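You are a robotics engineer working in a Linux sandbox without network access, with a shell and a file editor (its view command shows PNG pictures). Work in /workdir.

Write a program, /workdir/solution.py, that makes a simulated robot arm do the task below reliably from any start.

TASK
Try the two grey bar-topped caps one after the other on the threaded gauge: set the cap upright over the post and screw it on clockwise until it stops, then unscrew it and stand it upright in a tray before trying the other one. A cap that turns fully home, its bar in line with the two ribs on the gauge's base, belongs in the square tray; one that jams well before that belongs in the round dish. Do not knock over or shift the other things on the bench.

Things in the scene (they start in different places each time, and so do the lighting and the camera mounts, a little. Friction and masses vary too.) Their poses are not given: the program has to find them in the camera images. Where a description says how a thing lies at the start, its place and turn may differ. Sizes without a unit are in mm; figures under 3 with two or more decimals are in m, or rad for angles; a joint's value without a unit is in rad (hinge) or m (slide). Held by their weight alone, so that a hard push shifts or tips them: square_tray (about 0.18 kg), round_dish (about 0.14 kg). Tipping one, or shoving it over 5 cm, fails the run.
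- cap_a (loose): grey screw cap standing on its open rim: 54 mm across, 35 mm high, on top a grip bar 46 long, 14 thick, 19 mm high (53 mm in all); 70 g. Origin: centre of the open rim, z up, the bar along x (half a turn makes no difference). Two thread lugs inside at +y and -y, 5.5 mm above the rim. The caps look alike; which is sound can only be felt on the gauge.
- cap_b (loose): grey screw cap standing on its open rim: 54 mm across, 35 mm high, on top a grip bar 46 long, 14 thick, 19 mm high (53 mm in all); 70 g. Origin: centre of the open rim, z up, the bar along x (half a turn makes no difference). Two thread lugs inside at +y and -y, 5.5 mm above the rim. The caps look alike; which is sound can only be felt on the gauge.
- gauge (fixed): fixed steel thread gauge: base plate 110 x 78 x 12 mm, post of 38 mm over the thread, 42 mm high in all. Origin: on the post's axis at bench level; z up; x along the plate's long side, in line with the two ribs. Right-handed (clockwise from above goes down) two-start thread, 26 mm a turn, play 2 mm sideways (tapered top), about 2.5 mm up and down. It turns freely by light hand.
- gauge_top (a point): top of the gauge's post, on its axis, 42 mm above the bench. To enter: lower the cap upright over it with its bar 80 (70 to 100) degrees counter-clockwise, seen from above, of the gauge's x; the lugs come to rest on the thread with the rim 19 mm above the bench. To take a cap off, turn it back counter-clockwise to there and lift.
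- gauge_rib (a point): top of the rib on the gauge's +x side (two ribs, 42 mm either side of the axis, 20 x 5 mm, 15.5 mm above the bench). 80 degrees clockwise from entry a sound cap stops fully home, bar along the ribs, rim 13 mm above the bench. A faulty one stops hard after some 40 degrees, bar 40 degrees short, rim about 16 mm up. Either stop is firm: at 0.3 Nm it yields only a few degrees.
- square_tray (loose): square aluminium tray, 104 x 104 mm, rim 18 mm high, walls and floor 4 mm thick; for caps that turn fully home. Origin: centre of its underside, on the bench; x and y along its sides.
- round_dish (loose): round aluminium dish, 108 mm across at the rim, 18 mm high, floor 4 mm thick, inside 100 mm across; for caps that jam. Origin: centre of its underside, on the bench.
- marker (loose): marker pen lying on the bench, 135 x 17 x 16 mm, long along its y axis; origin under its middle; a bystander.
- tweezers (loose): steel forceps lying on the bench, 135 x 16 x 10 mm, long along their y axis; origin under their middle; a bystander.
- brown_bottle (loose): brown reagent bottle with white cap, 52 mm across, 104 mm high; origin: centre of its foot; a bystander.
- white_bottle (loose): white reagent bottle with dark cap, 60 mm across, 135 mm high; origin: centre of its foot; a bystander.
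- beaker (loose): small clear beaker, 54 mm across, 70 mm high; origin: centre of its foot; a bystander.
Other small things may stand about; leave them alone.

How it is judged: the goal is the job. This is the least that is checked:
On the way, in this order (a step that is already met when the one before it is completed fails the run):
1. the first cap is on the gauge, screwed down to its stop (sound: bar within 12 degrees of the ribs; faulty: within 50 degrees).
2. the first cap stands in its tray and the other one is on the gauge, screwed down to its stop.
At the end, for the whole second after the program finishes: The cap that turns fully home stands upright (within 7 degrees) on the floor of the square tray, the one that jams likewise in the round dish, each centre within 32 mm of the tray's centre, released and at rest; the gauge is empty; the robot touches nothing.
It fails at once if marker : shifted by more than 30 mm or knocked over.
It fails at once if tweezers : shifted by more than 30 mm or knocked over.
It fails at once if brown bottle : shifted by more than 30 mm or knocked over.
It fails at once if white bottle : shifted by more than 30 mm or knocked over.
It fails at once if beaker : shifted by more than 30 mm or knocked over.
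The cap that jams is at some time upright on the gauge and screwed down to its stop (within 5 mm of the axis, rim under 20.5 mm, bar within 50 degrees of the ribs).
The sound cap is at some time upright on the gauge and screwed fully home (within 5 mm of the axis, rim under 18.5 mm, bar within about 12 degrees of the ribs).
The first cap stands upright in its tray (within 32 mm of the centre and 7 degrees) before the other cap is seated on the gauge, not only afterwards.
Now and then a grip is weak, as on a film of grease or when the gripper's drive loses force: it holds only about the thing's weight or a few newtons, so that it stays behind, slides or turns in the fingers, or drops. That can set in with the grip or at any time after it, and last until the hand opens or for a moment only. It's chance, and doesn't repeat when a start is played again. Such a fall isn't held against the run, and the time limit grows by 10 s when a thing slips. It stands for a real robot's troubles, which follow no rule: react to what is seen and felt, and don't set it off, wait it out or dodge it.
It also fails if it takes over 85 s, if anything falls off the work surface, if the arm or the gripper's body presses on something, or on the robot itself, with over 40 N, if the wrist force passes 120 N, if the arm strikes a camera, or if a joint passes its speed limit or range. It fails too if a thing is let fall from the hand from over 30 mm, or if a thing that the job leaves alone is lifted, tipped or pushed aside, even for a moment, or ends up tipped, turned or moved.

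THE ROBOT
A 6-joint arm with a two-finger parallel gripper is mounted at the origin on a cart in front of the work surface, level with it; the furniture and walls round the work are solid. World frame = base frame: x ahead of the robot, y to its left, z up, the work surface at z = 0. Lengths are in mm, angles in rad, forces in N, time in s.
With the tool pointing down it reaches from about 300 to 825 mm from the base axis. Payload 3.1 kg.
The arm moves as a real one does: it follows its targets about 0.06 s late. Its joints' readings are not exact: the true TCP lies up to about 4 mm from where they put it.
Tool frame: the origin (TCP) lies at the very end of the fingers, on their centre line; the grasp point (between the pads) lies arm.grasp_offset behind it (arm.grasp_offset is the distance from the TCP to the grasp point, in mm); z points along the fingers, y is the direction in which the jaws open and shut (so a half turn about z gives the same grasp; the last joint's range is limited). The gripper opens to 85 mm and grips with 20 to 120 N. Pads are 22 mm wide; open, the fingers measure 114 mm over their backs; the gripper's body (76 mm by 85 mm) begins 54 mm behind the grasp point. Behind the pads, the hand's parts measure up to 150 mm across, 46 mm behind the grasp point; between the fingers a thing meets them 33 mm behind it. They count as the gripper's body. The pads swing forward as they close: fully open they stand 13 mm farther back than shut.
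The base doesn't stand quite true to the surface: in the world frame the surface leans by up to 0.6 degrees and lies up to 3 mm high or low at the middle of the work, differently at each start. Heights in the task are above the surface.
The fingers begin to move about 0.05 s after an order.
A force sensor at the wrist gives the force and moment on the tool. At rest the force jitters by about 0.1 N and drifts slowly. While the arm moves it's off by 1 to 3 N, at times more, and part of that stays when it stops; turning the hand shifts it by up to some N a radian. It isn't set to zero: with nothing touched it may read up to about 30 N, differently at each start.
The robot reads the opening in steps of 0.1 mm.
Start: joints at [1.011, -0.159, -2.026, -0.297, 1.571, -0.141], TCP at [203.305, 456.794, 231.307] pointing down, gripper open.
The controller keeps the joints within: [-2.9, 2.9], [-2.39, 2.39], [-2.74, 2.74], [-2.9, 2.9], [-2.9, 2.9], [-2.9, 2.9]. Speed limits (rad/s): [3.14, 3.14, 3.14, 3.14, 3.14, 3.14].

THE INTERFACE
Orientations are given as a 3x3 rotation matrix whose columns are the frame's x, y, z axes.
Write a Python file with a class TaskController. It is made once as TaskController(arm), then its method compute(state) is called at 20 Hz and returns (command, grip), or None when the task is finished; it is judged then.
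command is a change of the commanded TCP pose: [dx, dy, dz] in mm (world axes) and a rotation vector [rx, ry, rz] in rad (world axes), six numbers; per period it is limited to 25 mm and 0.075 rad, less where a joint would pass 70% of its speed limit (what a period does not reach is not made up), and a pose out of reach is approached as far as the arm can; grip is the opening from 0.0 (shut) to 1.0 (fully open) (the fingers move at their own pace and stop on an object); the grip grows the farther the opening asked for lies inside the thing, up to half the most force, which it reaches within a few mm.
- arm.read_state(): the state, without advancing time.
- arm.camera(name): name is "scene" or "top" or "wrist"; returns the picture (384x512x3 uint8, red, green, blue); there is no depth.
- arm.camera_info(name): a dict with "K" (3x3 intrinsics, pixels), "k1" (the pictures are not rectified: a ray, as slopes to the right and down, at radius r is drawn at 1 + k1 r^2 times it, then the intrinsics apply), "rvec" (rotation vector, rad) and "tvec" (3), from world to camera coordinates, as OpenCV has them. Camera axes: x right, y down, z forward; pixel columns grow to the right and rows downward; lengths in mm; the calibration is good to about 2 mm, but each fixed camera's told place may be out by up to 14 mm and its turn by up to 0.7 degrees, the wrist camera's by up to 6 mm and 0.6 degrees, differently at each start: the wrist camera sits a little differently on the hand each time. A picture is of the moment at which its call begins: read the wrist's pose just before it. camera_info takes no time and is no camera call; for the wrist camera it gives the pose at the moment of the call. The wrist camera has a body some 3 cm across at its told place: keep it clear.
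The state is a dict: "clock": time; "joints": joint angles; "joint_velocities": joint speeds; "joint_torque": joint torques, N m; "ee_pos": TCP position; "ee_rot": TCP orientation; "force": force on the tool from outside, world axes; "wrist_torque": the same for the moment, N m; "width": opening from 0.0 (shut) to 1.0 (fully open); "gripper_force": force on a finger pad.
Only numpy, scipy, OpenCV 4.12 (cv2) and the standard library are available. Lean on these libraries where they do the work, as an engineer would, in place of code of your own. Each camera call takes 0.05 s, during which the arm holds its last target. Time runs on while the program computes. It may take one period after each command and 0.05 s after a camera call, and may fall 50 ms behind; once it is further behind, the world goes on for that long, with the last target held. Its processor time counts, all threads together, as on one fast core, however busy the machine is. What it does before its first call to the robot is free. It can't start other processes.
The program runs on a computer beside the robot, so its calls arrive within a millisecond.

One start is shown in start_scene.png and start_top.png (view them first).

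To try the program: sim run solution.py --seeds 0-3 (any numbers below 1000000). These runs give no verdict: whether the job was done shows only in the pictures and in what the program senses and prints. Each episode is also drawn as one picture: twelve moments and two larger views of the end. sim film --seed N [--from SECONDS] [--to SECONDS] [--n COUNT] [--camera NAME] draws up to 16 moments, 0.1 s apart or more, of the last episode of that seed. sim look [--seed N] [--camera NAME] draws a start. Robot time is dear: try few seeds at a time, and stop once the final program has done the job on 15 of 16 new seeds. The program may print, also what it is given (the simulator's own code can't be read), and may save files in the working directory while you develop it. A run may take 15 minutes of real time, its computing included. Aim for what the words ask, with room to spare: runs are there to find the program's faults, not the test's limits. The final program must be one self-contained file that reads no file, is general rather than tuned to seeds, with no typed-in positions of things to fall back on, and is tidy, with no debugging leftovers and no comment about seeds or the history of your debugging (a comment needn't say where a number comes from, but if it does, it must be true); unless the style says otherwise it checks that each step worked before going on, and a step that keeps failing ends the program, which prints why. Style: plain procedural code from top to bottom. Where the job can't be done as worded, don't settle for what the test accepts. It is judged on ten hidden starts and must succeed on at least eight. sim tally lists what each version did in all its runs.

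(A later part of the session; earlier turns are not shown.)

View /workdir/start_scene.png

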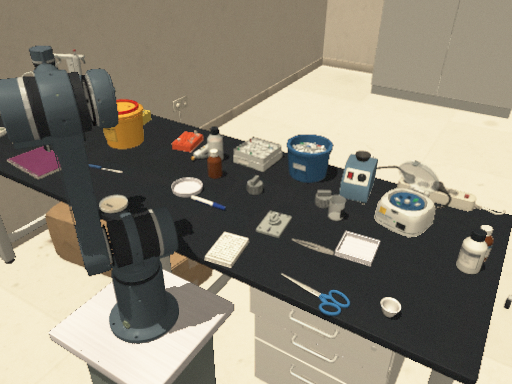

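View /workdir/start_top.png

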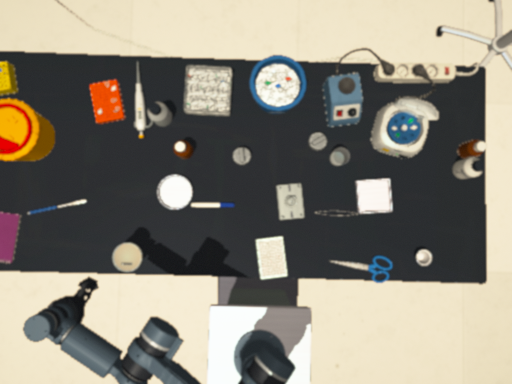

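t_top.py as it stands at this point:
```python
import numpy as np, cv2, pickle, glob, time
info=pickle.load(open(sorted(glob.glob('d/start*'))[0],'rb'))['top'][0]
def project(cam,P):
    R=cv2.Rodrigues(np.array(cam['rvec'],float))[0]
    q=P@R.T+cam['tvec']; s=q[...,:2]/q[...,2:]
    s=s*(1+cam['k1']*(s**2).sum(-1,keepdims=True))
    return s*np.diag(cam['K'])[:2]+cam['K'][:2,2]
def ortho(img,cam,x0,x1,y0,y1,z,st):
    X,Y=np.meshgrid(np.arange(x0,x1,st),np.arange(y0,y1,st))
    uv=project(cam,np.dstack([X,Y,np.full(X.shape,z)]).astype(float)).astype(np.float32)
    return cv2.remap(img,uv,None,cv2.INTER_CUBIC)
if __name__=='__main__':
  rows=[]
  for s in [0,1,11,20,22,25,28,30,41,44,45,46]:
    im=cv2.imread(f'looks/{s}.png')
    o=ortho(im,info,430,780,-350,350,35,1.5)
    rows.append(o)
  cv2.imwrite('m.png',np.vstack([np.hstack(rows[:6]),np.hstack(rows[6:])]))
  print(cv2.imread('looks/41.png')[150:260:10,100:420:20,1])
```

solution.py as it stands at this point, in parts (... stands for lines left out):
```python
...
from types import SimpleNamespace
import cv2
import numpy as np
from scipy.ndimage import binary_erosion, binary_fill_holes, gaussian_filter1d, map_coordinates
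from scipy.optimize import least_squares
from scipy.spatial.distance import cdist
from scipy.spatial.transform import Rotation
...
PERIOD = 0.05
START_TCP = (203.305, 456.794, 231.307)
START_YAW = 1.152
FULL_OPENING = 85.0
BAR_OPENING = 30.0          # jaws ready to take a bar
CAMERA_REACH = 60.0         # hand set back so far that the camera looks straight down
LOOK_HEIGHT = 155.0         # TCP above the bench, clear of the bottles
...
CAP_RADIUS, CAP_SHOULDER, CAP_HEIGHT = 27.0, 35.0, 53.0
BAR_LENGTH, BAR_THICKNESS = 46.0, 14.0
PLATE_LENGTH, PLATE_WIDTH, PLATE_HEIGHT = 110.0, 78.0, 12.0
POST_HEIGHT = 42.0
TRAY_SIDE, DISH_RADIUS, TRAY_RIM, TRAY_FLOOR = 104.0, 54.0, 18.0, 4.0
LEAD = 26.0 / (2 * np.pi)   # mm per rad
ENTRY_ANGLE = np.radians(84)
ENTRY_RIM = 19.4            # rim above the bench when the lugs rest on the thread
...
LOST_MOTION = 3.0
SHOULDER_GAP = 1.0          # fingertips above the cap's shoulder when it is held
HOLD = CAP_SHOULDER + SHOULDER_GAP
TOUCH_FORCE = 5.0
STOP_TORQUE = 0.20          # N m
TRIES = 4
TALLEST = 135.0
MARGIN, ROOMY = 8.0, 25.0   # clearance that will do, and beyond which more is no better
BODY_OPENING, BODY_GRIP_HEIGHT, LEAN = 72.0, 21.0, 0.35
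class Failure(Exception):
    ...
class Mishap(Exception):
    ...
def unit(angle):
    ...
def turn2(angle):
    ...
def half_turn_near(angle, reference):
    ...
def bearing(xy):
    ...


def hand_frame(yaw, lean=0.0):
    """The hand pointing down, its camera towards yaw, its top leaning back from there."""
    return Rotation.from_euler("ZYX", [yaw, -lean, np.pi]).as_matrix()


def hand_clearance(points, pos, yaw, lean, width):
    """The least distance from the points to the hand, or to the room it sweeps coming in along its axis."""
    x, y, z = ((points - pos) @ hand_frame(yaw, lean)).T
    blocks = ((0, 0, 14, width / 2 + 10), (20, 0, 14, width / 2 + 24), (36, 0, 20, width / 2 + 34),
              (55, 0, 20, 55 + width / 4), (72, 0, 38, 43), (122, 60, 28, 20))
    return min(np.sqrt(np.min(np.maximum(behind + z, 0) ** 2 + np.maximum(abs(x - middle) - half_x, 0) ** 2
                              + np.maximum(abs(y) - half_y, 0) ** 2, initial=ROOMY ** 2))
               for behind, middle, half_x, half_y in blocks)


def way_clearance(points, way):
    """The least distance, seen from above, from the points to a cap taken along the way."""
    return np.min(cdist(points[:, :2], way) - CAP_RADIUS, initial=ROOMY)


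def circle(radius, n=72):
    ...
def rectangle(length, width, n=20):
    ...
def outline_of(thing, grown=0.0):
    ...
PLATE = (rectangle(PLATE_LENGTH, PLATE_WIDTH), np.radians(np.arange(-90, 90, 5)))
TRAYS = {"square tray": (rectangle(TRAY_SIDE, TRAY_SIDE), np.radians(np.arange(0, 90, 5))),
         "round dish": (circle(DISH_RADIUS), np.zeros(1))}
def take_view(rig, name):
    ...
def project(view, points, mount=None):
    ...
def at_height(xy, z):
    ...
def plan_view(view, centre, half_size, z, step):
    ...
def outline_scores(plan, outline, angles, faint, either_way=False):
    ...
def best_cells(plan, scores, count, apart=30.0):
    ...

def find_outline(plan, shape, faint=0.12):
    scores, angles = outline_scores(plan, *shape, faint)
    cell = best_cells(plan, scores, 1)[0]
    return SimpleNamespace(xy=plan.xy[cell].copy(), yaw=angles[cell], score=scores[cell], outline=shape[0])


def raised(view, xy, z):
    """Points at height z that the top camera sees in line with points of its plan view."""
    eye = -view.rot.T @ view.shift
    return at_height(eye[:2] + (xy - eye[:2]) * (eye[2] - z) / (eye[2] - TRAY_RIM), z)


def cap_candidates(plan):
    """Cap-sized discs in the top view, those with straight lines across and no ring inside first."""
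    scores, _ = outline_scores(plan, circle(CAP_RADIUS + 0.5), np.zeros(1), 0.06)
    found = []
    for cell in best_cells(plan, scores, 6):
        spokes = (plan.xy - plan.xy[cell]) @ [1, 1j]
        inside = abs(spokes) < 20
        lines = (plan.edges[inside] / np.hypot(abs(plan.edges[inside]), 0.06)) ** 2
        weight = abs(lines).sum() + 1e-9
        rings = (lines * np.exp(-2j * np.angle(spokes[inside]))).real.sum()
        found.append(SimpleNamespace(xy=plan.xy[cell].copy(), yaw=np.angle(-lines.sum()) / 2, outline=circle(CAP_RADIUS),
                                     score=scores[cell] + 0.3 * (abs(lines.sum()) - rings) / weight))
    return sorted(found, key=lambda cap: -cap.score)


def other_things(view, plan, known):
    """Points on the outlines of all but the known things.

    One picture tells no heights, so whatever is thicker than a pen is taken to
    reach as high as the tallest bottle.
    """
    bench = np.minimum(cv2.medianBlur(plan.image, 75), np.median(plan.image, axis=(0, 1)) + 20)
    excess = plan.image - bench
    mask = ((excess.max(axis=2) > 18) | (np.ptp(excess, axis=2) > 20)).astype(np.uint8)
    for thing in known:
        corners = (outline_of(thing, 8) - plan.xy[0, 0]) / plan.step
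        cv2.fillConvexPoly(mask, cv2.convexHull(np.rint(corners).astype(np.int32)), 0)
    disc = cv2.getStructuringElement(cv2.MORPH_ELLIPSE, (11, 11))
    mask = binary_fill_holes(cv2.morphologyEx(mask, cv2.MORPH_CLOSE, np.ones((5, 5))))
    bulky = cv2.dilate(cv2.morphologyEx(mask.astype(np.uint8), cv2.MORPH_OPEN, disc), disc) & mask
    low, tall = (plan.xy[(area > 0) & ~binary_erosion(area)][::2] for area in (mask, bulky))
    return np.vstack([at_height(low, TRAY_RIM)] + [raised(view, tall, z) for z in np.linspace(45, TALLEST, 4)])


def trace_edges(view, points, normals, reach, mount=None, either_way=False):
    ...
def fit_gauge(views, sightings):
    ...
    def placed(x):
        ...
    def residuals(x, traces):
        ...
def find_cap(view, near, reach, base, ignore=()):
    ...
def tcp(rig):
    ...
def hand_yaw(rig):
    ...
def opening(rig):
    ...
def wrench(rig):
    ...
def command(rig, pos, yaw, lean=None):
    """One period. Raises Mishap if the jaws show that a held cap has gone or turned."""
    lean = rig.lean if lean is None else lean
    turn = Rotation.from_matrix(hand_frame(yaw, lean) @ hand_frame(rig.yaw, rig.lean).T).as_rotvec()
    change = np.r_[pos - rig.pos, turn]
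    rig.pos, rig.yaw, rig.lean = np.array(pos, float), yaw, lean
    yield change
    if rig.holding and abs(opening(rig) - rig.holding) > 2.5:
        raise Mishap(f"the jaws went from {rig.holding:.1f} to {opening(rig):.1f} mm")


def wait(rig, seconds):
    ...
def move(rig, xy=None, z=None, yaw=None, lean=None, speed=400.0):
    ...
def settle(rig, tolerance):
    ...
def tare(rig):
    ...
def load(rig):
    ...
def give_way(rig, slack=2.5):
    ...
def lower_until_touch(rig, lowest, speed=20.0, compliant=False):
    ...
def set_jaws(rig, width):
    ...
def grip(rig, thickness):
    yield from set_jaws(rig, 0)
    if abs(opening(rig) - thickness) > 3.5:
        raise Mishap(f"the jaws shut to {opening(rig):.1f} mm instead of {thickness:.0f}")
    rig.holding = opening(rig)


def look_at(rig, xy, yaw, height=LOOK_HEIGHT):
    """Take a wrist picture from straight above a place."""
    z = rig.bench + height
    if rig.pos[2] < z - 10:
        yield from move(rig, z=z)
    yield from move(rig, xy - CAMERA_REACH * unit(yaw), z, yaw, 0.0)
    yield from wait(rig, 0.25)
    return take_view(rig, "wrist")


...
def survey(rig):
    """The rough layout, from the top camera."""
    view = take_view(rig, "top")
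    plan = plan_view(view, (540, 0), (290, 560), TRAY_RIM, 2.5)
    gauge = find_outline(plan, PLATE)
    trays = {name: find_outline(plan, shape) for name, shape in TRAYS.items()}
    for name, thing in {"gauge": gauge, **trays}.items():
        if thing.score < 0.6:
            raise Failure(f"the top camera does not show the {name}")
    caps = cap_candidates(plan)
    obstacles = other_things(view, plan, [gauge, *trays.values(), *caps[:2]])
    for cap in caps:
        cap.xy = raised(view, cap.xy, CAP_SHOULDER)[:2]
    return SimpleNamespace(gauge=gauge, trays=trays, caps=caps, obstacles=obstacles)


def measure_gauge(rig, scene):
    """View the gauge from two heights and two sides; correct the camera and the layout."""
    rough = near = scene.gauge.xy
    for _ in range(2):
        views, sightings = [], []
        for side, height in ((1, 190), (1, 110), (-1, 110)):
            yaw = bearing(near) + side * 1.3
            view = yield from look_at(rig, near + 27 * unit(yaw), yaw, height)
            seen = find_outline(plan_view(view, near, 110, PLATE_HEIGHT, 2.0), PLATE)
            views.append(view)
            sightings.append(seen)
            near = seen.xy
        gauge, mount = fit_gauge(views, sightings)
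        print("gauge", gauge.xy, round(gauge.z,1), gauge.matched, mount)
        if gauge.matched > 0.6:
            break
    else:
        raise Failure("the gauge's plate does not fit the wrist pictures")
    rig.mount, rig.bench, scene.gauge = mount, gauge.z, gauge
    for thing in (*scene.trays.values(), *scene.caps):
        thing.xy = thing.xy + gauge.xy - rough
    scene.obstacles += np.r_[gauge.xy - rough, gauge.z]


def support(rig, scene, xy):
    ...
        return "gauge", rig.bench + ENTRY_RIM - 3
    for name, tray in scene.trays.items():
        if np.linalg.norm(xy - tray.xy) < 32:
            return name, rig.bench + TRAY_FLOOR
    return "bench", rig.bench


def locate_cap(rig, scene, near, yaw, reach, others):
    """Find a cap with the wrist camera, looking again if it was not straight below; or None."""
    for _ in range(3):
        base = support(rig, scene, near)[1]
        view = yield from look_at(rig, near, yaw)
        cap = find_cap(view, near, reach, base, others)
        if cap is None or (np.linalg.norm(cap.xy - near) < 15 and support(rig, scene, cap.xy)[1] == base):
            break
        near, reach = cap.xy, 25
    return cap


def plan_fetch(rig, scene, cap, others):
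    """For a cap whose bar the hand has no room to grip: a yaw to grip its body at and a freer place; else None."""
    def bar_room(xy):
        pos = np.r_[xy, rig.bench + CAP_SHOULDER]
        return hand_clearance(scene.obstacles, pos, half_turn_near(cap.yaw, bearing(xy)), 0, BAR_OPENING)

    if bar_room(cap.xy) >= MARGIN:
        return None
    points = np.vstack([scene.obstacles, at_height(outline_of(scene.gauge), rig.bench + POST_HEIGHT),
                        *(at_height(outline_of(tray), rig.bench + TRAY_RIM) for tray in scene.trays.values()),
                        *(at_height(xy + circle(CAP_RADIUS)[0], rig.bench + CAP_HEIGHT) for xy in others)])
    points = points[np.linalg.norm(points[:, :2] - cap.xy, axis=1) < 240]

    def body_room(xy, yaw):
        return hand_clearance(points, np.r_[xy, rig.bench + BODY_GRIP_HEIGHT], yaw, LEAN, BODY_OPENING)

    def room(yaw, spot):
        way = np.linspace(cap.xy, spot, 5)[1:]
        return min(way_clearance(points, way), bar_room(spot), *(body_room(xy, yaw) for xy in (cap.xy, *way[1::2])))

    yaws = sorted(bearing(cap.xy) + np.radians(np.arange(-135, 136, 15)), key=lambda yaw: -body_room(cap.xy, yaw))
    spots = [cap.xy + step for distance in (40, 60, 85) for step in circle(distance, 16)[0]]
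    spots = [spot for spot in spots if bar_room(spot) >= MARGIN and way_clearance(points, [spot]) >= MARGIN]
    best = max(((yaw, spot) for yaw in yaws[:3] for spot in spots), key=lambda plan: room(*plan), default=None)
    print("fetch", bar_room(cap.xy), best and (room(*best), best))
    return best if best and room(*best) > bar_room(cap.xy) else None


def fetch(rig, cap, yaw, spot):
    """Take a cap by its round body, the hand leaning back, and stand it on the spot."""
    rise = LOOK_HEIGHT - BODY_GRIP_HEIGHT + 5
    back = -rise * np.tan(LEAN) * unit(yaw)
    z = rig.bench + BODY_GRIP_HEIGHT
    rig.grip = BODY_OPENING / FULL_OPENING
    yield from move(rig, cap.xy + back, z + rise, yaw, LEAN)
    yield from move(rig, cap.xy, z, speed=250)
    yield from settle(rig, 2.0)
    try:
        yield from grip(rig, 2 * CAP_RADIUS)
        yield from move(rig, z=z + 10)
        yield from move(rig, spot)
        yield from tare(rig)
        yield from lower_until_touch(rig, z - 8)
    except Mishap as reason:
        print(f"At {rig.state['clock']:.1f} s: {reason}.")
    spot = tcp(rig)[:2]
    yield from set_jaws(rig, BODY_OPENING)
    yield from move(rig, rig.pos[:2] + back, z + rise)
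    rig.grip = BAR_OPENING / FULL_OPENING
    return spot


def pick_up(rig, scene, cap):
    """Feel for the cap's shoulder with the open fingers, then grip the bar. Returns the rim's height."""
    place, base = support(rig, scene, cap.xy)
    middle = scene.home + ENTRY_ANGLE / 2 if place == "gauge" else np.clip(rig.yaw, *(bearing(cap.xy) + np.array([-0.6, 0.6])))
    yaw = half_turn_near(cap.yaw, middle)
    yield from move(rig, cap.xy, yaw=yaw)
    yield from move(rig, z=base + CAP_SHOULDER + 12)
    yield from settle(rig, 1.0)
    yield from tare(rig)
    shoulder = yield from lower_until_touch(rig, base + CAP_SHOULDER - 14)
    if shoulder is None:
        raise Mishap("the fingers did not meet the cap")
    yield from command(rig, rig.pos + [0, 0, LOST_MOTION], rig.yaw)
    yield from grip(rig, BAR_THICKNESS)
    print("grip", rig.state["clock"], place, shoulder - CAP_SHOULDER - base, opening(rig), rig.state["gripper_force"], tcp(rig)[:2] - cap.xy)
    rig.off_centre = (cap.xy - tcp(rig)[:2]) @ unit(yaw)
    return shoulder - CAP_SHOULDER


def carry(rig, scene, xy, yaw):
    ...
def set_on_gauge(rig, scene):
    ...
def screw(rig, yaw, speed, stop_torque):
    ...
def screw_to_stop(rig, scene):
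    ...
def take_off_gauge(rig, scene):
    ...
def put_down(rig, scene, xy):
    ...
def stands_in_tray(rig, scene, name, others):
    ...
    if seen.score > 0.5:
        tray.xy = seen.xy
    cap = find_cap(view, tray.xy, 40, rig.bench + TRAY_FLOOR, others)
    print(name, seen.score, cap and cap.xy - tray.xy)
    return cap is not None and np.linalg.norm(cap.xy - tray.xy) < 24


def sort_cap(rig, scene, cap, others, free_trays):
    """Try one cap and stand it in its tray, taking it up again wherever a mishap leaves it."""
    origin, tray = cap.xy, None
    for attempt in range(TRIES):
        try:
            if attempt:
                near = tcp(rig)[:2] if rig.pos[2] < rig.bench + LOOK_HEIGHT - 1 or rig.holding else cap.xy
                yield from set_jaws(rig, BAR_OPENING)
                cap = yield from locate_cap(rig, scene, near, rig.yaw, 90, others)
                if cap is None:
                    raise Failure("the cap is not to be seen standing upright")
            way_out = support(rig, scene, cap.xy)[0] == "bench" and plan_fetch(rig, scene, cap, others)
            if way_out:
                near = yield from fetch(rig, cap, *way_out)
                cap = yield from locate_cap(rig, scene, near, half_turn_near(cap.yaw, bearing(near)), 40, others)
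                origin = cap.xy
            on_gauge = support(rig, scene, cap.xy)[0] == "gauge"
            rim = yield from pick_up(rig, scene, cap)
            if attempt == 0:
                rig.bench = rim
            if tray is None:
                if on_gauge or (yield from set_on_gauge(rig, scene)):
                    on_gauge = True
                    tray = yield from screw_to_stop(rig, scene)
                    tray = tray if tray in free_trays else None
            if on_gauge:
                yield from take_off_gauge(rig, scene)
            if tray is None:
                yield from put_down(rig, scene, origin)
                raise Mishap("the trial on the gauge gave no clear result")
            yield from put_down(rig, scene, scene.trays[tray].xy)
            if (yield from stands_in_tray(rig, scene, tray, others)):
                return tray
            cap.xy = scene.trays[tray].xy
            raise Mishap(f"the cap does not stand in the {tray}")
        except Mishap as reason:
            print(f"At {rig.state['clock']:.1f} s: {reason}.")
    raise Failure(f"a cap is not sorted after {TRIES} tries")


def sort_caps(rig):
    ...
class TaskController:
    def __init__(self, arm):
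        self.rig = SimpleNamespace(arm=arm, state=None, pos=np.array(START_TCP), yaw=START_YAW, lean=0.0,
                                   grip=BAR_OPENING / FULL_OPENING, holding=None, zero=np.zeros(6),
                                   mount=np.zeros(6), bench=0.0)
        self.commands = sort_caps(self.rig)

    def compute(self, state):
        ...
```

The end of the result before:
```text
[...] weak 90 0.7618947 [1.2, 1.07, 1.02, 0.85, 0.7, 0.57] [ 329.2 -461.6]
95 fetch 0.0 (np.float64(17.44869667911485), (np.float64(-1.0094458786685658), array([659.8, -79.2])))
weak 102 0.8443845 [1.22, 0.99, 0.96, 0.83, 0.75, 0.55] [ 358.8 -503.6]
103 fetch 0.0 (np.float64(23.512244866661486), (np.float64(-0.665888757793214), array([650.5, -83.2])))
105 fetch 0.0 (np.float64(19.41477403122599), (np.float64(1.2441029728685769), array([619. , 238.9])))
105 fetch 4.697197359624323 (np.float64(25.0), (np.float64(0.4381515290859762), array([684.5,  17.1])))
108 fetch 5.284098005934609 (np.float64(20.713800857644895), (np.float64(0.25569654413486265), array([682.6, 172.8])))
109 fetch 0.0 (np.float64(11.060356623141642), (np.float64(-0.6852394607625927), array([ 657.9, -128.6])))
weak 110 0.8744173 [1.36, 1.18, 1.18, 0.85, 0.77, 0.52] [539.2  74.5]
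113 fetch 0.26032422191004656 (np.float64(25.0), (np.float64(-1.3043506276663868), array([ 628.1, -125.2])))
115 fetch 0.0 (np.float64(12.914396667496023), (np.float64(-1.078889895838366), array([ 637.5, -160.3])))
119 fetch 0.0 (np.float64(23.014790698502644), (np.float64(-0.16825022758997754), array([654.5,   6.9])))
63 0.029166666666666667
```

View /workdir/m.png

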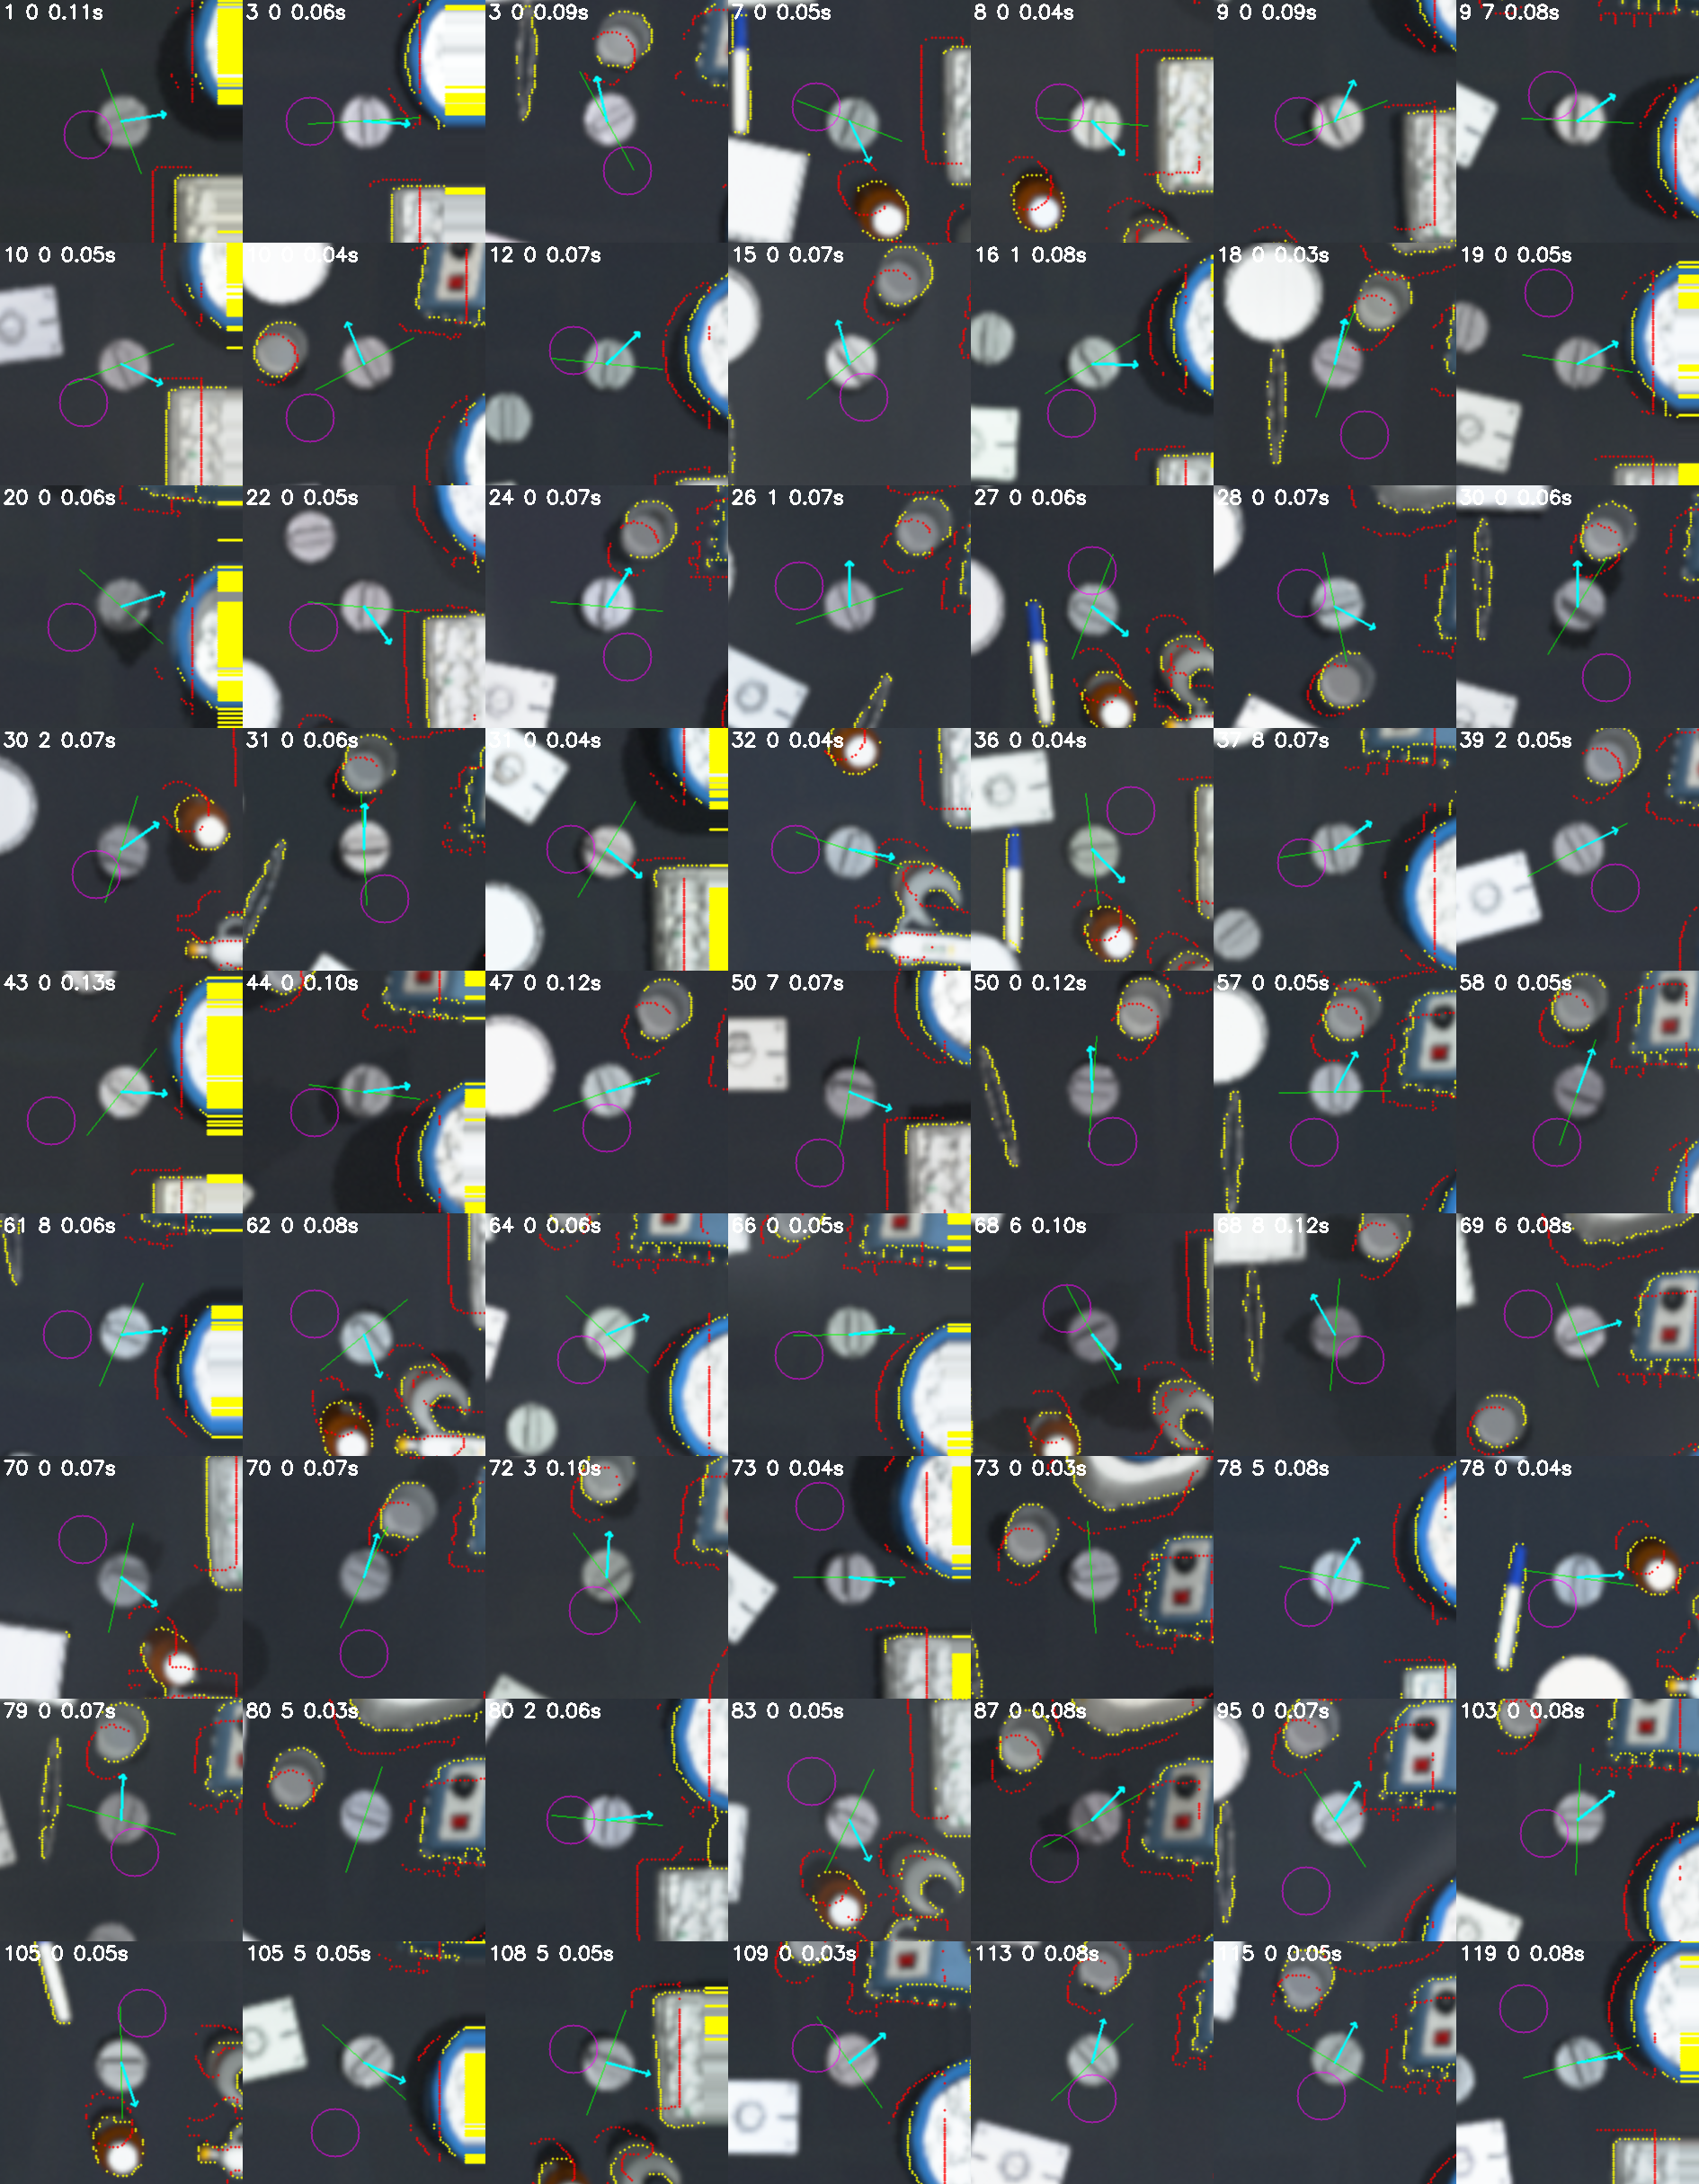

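```bash
cd /workdir; python3 - <<'E'
s=open('solution.py').read()
def sub(a,b,new):
    global s
    i=s.index(a);j=s.index(b,i);s=s[:i]+new+s[j:]
def rep(a,b):
    global s
    assert a in s,a
    s=s.replace(a,b)
sub('    x, y, z = ((points - pos)','def way_clearance','''    x, y, z = ((points - pos) @ hand_frame(yaw, lean)).T
    clearance = ROOMY
    for behind, middle, half_x, half_y in hand_blocks(width):
        gaps = np.array([behind + z, abs(x - middle) - half_x, abs(y) - half_y])
        distances = np.linalg.norm(np.maximum(gaps, 0), axis=0) + np.minimum(gaps.max(axis=0), 0)
        clearance = distances.min(initial=clearance)
    return clearance


''')
rep('def hand_clearance','''def hand_blocks(width):
    """Fingers, links, body and camera as blocks: start behind the TCP, middle in x, half sizes in x and y."""
    return ((0, 0, 14, width / 2 + 10), (20, 0, 14, width / 2 + 24), (36, 0, 20, width / 2 + 34),
            (55, 0, 20, 55 + width / 4), (72, 0, 38, 43), (122, 60, 28, 20))


def hand_clearance''')
rep('''        found.append(SimpleNamespace(xy=plan.xy[cell].copy(), yaw=np.angle''','''        white = max(np.percentile(plan.image[inside], 75) / 255 - 0.75, 0)
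        found.append(SimpleNamespace(xy=plan.xy[cell].copy(), yaw=np.angle''')
rep("- rings) / weight))","- rings) / weight - white))")
rep("def other_things(view, plan, known):","def other_things(view, known):")
rep("    bench = np.minimum(cv2","    plan = bench_plan(view)\n    bench = np.minimum(cv2")
rep("def raised(",'''def bench_plan(view):
    """The part of the bench within the arm's reach."""
    return plan_view(view, (560, 0), (310, 560), TRAY_RIM, 2.5)


def raised(''')
rep("plan = plan_view(view, (540, 0), (290, 560), TRAY_RIM, 2.5)","plan = bench_plan(view)")
rep("    obstacles = other_things(view, plan, [gauge, *trays.values(), *caps[:2]])\n","")
rep("caps=caps, obstacles=obstacles)","caps=caps, top=view)")
rep("scene.obstacles += np.r_[gauge.xy - rough, gauge.z]","scene.top.shift = scene.top.shift - scene.top.rot @ np.r_[gauge.xy - rough, 0]")
rep('''    if rig.holding and abs(opening(rig) - rig.holding) > 2.5:
        raise Mishap(f"the jaws went from {rig.holding:.1f} to {opening(rig):.1f} mm")
''','''    if rig.holding:
        if abs(opening(rig) - rig.holding) > 2.5:
            raise Mishap(f"the jaws went from {rig.holding:.1f} to {opening(rig):.1f} mm")
        rig.cap_at = tcp(rig)[:2]
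''')
rep("    spot = tcp(rig)[:2]\n","")
rep("    return spot\n","")
rep("def look_at(",'''def let_go(rig):
    """Open the jaws after a mishap, first setting down whatever they still hold."""
    held, rig.holding = rig.holding, None
    yield from wait(rig, 0.3)
    if held and opening(rig) > BAR_THICKNESS / 2:
        yield from lower_until_touch(rig, rig.bench + HOLD - 10, speed=25)
    yield from set_jaws(rig, BAR_OPENING)


def look_at(''')
sub("def locate_cap","def plan_fetch",'''def locate_cap(rig, scene, yaw, reach, others):
    """Find the cap near its last known place, looking again if it was not straight below; or None."""
    for _ in range(3):
        near = rig.cap_at
        base = support(rig, scene, near)[1]
        view = yield from look_at(rig, near, yaw)
        cap = find_cap(view, near, reach, base, others)
        if cap is None:
            break
        rig.cap_at, reach = cap.xy, 25
        if np.linalg.norm(cap.xy - near) < 15 and support(rig, scene, cap.xy)[1] == base:
            break
    return cap


def bar_yaw(rig, cap):
    """The yaw at which to grip a bar: the one nearer the hand's, as far as the wrist allows."""
    return half_turn_near(cap.yaw, np.clip(rig.yaw, bearing(cap.xy) - 0.6, bearing(cap.xy) + 0.6))


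''')
sub("    middle = scene.home","    yield from move(rig, cap.xy, yaw=yaw)",'''    yaw = half_turn_near(cap.yaw, scene.home + ENTRY_ANGLE / 2) if place == "gauge" else bar_yaw(rig, cap)
''')
sub("def sort_cap(","class TaskC",'''def find_again(rig, scene, yaw, others):
    cap = yield from locate_cap(rig, scene, yaw, 90, others)
    if cap is None:
        raise Failure("the cap is not to be seen standing upright")
    return cap


def sort_cap(rig, scene, cap, others, free_trays):
    """Try one cap and stand it in its tray, taking it up again wherever a mishap leaves it."""
    origin, tray = cap.xy, None
    for attempt in range(TRIES):
        try:
            if attempt:
                yield from let_go(rig)
                cap = yield from find_again(rig, scene, rig.yaw, others)
            on_gauge = support(rig, scene, cap.xy)[0] == "gauge"
            way_out = None if on_gauge else plan_fetch(rig, scene, cap, others)
            if way_out:
                yield from fetch(rig, cap, *way_out)
                cap = yield from find_again(rig, scene, bar_yaw(rig, cap), others)
                origin = cap.xy
            rim = yield from pick_up(rig, scene, cap)
            if attempt == 0:
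                rig.bench = rim
            if tray is None:
                on_gauge = on_gauge or (yield from set_on_gauge(rig, scene))
                if on_gauge:
                    tray = yield from screw_to_stop(rig, scene)
            if on_gauge:
                yield from take_off_gauge(rig, scene)
            if tray not in free_trays:
                tray = None
                yield from put_down(rig, scene, origin)
                raise Mishap("the trial on the gauge gave no clear result")
            yield from put_down(rig, scene, scene.trays[tray].xy)
            if (yield from stands_in_tray(rig, scene, tray, others)):
                return tray
            raise Mishap(f"the cap does not stand in the {tray}")
        except Mishap as reason:
            print(f"At {rig.state['clock']:.1f} s: {reason}.")
    raise Failure(f"a cap is not sorted after {TRIES} tries")


def sort_caps(rig):
    scene = survey(rig)
    yield from measure_gauge(rig, scene)
    scene.home = half_turn_near(scene.gauge.yaw, bearing(scene.gauge.xy) - ENTRY_ANGLE / 2)
    free_trays = set(TRAYS)
    while free_trays:
        done = len(TRAYS) - len(free_trays)
        if len(scene.caps) < 2:
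            raise Failure("two caps are not to be found")
        rough = scene.caps[done]
        scene.obstacles = other_things(scene.top, [scene.gauge, *scene.trays.values(), *scene.caps[:2]])
        others = [scene.trays[name].xy for name in set(TRAYS) - free_trays] or [scene.caps[1].xy]
        way_out = plan_fetch(rig, scene, rough, others)
        rig.cap_at = rough.xy
        cap = yield from locate_cap(rig, scene, way_out[0] if way_out else bar_yaw(rig, rough), 30, others)
        if cap is None:
            del scene.caps[done]
            continue
        tray = yield from sort_cap(rig, scene, cap, others, free_trays)
        print(f"It stands in the {tray}.")
        free_trays.remove(tray)


''')
rep("holding=None,","holding=None, cap_at=None, off_centre=0.0,")
open('solution.py','w').write(s)
E
cat > t_rank.py <<'E'
from solution import *
import pickle,glob
info=pickle.load(open(sorted(glob.glob('d/start*'))[0],'rb'))['top'][0]
class A:
    def camera_info(s,n): return info
    def camera(s,n): return s.im
a=A();rig=SimpleNamespace(arm=a,mount=None,bench=0)
for s in range(120):
    a.im=cv2.imread(f'looks/{s}.png')[...,::-1].copy()
    sc=survey(rig);mar=sc.caps[1].score-sc.caps[2].score
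    if mar<.15 or min(c.xy[0] for c in sc.caps[:2])<450: print('weak',s,[round(float(c.score),2) for c in sc.caps],sc.caps[2].xy)
E
python3 t_rank.py; cat solution.py wrap.py > dev.py; sim run dev.py --seeds 19,20,3,87 || sim run dev.py --seeds 19-20
```

```text
weak 52 [1.18, 1.14, 1.03, 0.75, 0.7, 0.55] [ 336.61287409 -474.00259341]
weak 90 [1.2, 1.07, 0.93, 0.85, 0.7, 0.57] [ 329.20124271 -461.64987445]
weak 110 [1.36, 1.18, 1.03, 0.85, 0.77, 0.52] [ 306.96634859 -469.06150582]
seed 19: stopped at 16.97 s: the arm or the gripper's body pressed on something with over 40 N (gripper body on bucket_c14) (16.97 s, 1.39 s of it while the program computed)
  peaks (forces smoothed over 0.04 s; joint_speed as a share of its limit): {'wrist_N': 37.51, 'joint_speed': 0.44}
  printed:
    TAG 8798
    gauge [583.    72.09] -3.8 1.0291666666666666 [ 1.04 -2.49 -0.22 -0.01  0.   -0.  ]
    fetch -19.15121530732058 (np.float64(14.186471121480778), (np.float64(-0.26594298464145033), array([664.86, -45.36])))
    cap [705.45  -3.72] [ 0.76  0.72 27.01] [0.44 0.79]
    fetch -18.95645320051376 (np.float64(15.78894812499712), (np.float64(-0.26707833824251825), array([663.02, -46.15])))
    At 12.2 s: the jaws shut to 49.8 mm instead of 54.
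    cap [705.73  -4.6 ] [ 0.77  0.8  26.22] [ 0.72 -0.52]
seed 20: stopped at 39.39 s: the arm or the gripper's body pressed on something with over 40 N (gripper body on bucket_c4) (39.39 s, 1.88 s of it while the program computed)
  peaks (forces smoothed over 0.04 s; joint_speed as a share of its limit): {'wrist_N': 58.31, 'joint_speed': 0.45}
  printed:
    TAG 1699
    gauge [492.29 -56.48] -0.2 1.0333333333333334 [-1.    2.37  0.23  0.01  0.    0.  ]
    cap [588.61 123.18] [ 0.84  0.64 27.16] [-0.9  -0.59]
    grip 13.8417 bench -0.4568841651779524 12.485245901639344 61.17576599121094 [-0.74  2.28]
    carry False
    seat 18.7417 0.24597450415524236
    The cap stops -2 degrees short of the ribs. 22.1417 [-1.11  0.69  3.83  0.06  0.46  0.42]
    carry False
    floor 27.9917 1.9729440466148702
    cap [ 482.4  -271.04] [ 0.71  0.74 27.25] [-0.12 -1.84]
    square tray 0.84768665 [ 2.12 -1.56]
    It stands in the square tray.
    fetch -19.25332178210527 (np.float64(25.0), (np.float64(0.16654793619526492), array([646.98, -67.55])))
    cap [704.9  -70.49] [ 0.82  0.56 27.46] [ 0.68 -1.25]
    fetch -18.55981325626098 (np.float64(25.0), (np.float64(-0.09967109905272907), array([649.47, -47.53])))
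    At 35.0 s: the jaws shut to 49.4 mm instead of 54.
    cap [705.21 -71.63] [ 0.86  0.61 27.17] [ 1.29 -0.46]
seed 3: ran (20.39 s, 1.19 s of it while the program computed)
  peaks (forces smoothed over 0.04 s; joint_speed as a share of its limit): {'wrist_N': 31.65, 'joint_speed': 0.44}
  printed:
    TAG 8658
    gauge [505.12  19.17] -4.2 1.0291666666666666 [-1.33  1.37  0.23  0.    0.    0.  ]
    fetch -16.53491449455973 (np.float64(19.941518949292245), (np.float64(0.05416093889317279), array([664.09,  61.97])))
    cap [717.02  37.08] [ 0.66  0.64 27.72] [0.1  0.53]
    fetch -14.11508774574046 (np.float64(21.44895573554903), (np.float64(0.05166652932226127), array([661.59,  60.04])))
    At 12.4 s: the jaws shut to 49.7 mm instead of 54.
    cap [717.89  37.  ] [ 0.83  0.79 26.6 ] [-0.47  0.68]
    Stopped: the hand does not reach [718.  37.  43.]
seed 87: ran (73.22 s, 2.77 s of it while the program computed)
  peaks (forces smoothed over 0.04 s; joint_speed as a share of its limit): {'wrist_N': 9.59, 'joint_speed': 0.46}
  printed:
    TAG 6518
    gauge [523.52 -34.91] -10.3 1.0333333333333334 [ 2.21 -2.12 -0.26  0.01 -0.   -0.  ]
    fetch -10.616518022715963 (np.float64(0.42331740720396027), (np.float64(-0.8636612991877928), array([ 631.78, -221.3 ])))
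    cap [ 666.68 -238.75] [ 0.74  0.63 27.6 ] [-1.15  0.15]
    fetch -9.010989853425627 (np.float64(-0.11360102616453815), (np.float64(-0.8674843487392089), array([ 638.4 , -210.47])))
    At 12.0 s: the jaws shut to 50.2 mm instead of 54.
    cap [ 666.79 -239.01] [ 0.76  0.67 27.51] [-1.3   0.26]
    grip 17.9417 bench 9.034113381398466 12.485245901639344 64.24932621186599 [ 0.79 -0.31]
    carry False
    At 18.3 s: the jaws went from 12.5 to 5.5 mm.
    cap [ 663.19 -237.38] [ 0.85  0.71 26.58] [-1.26 -0.52]
    fetch -8.535091393179094 (np.float64(0.3349536657208274), (np.float64(-0.8673322734630486), array([ 634.91, -209.1 ])))
    At 23.9 s: the jaws shut to 49.7 mm instead of 54.
    cap [ 663.1  -237.67] [ 0.86  0.68 26.67] [-1.31 -0.32]
    grip 30.2 bench 0.04283493243376313 12.485245901639344 62.583537985974544 [ 0.35 -0.05]
    carry False
    seat 37.55 -2.353111880859359
    The cap stops -3 degrees short of the ribs. 41.0 [-1.56  0.13  3.37  0.02  0.22  0.36]
    carry False
    floor 47.45 0.7542264266464258
    cap [ 435.82 -316.94] [ 0.81  0.69 26.73] [1.41 1.74]
    square tray 0.90221894 [ 3.79 -1.54]
    It stands in the square tray.
    cap [536.73 119.92] [ 0.93  0.77 26.18] [1.38 0.28]
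    grip 56.175 bench -3.132009735810122 12.485245901639344 61.26455917016358 [-0.77 -0.2 ]
    carry False
    seat 61.875 0.8378555754825001
    The cap stops 36 degrees short of the ribs. 63.775 [ 0.22  0.28  2.16  0.02 -0.11  0.34]
    carry False
    floor 69.675 -1.4113762525699016
    cap [424.05 286.7 ] [ 0.83  0.69 26.46] [0.67 1.69]
    round dish 0.9632666 [-1.47 -2.89]
    It stands in the round dish.
seed 3 drawn, picture: /workdir/pics/film_16_3.png
seed 19 drawn, picture: /workdir/pics/film_16_19.png
seed 20 drawn, picture: /workdir/pics/film_16_20.png
seed 87 drawn, picture: /workdir/pics/film_16_87.png
4 run
```

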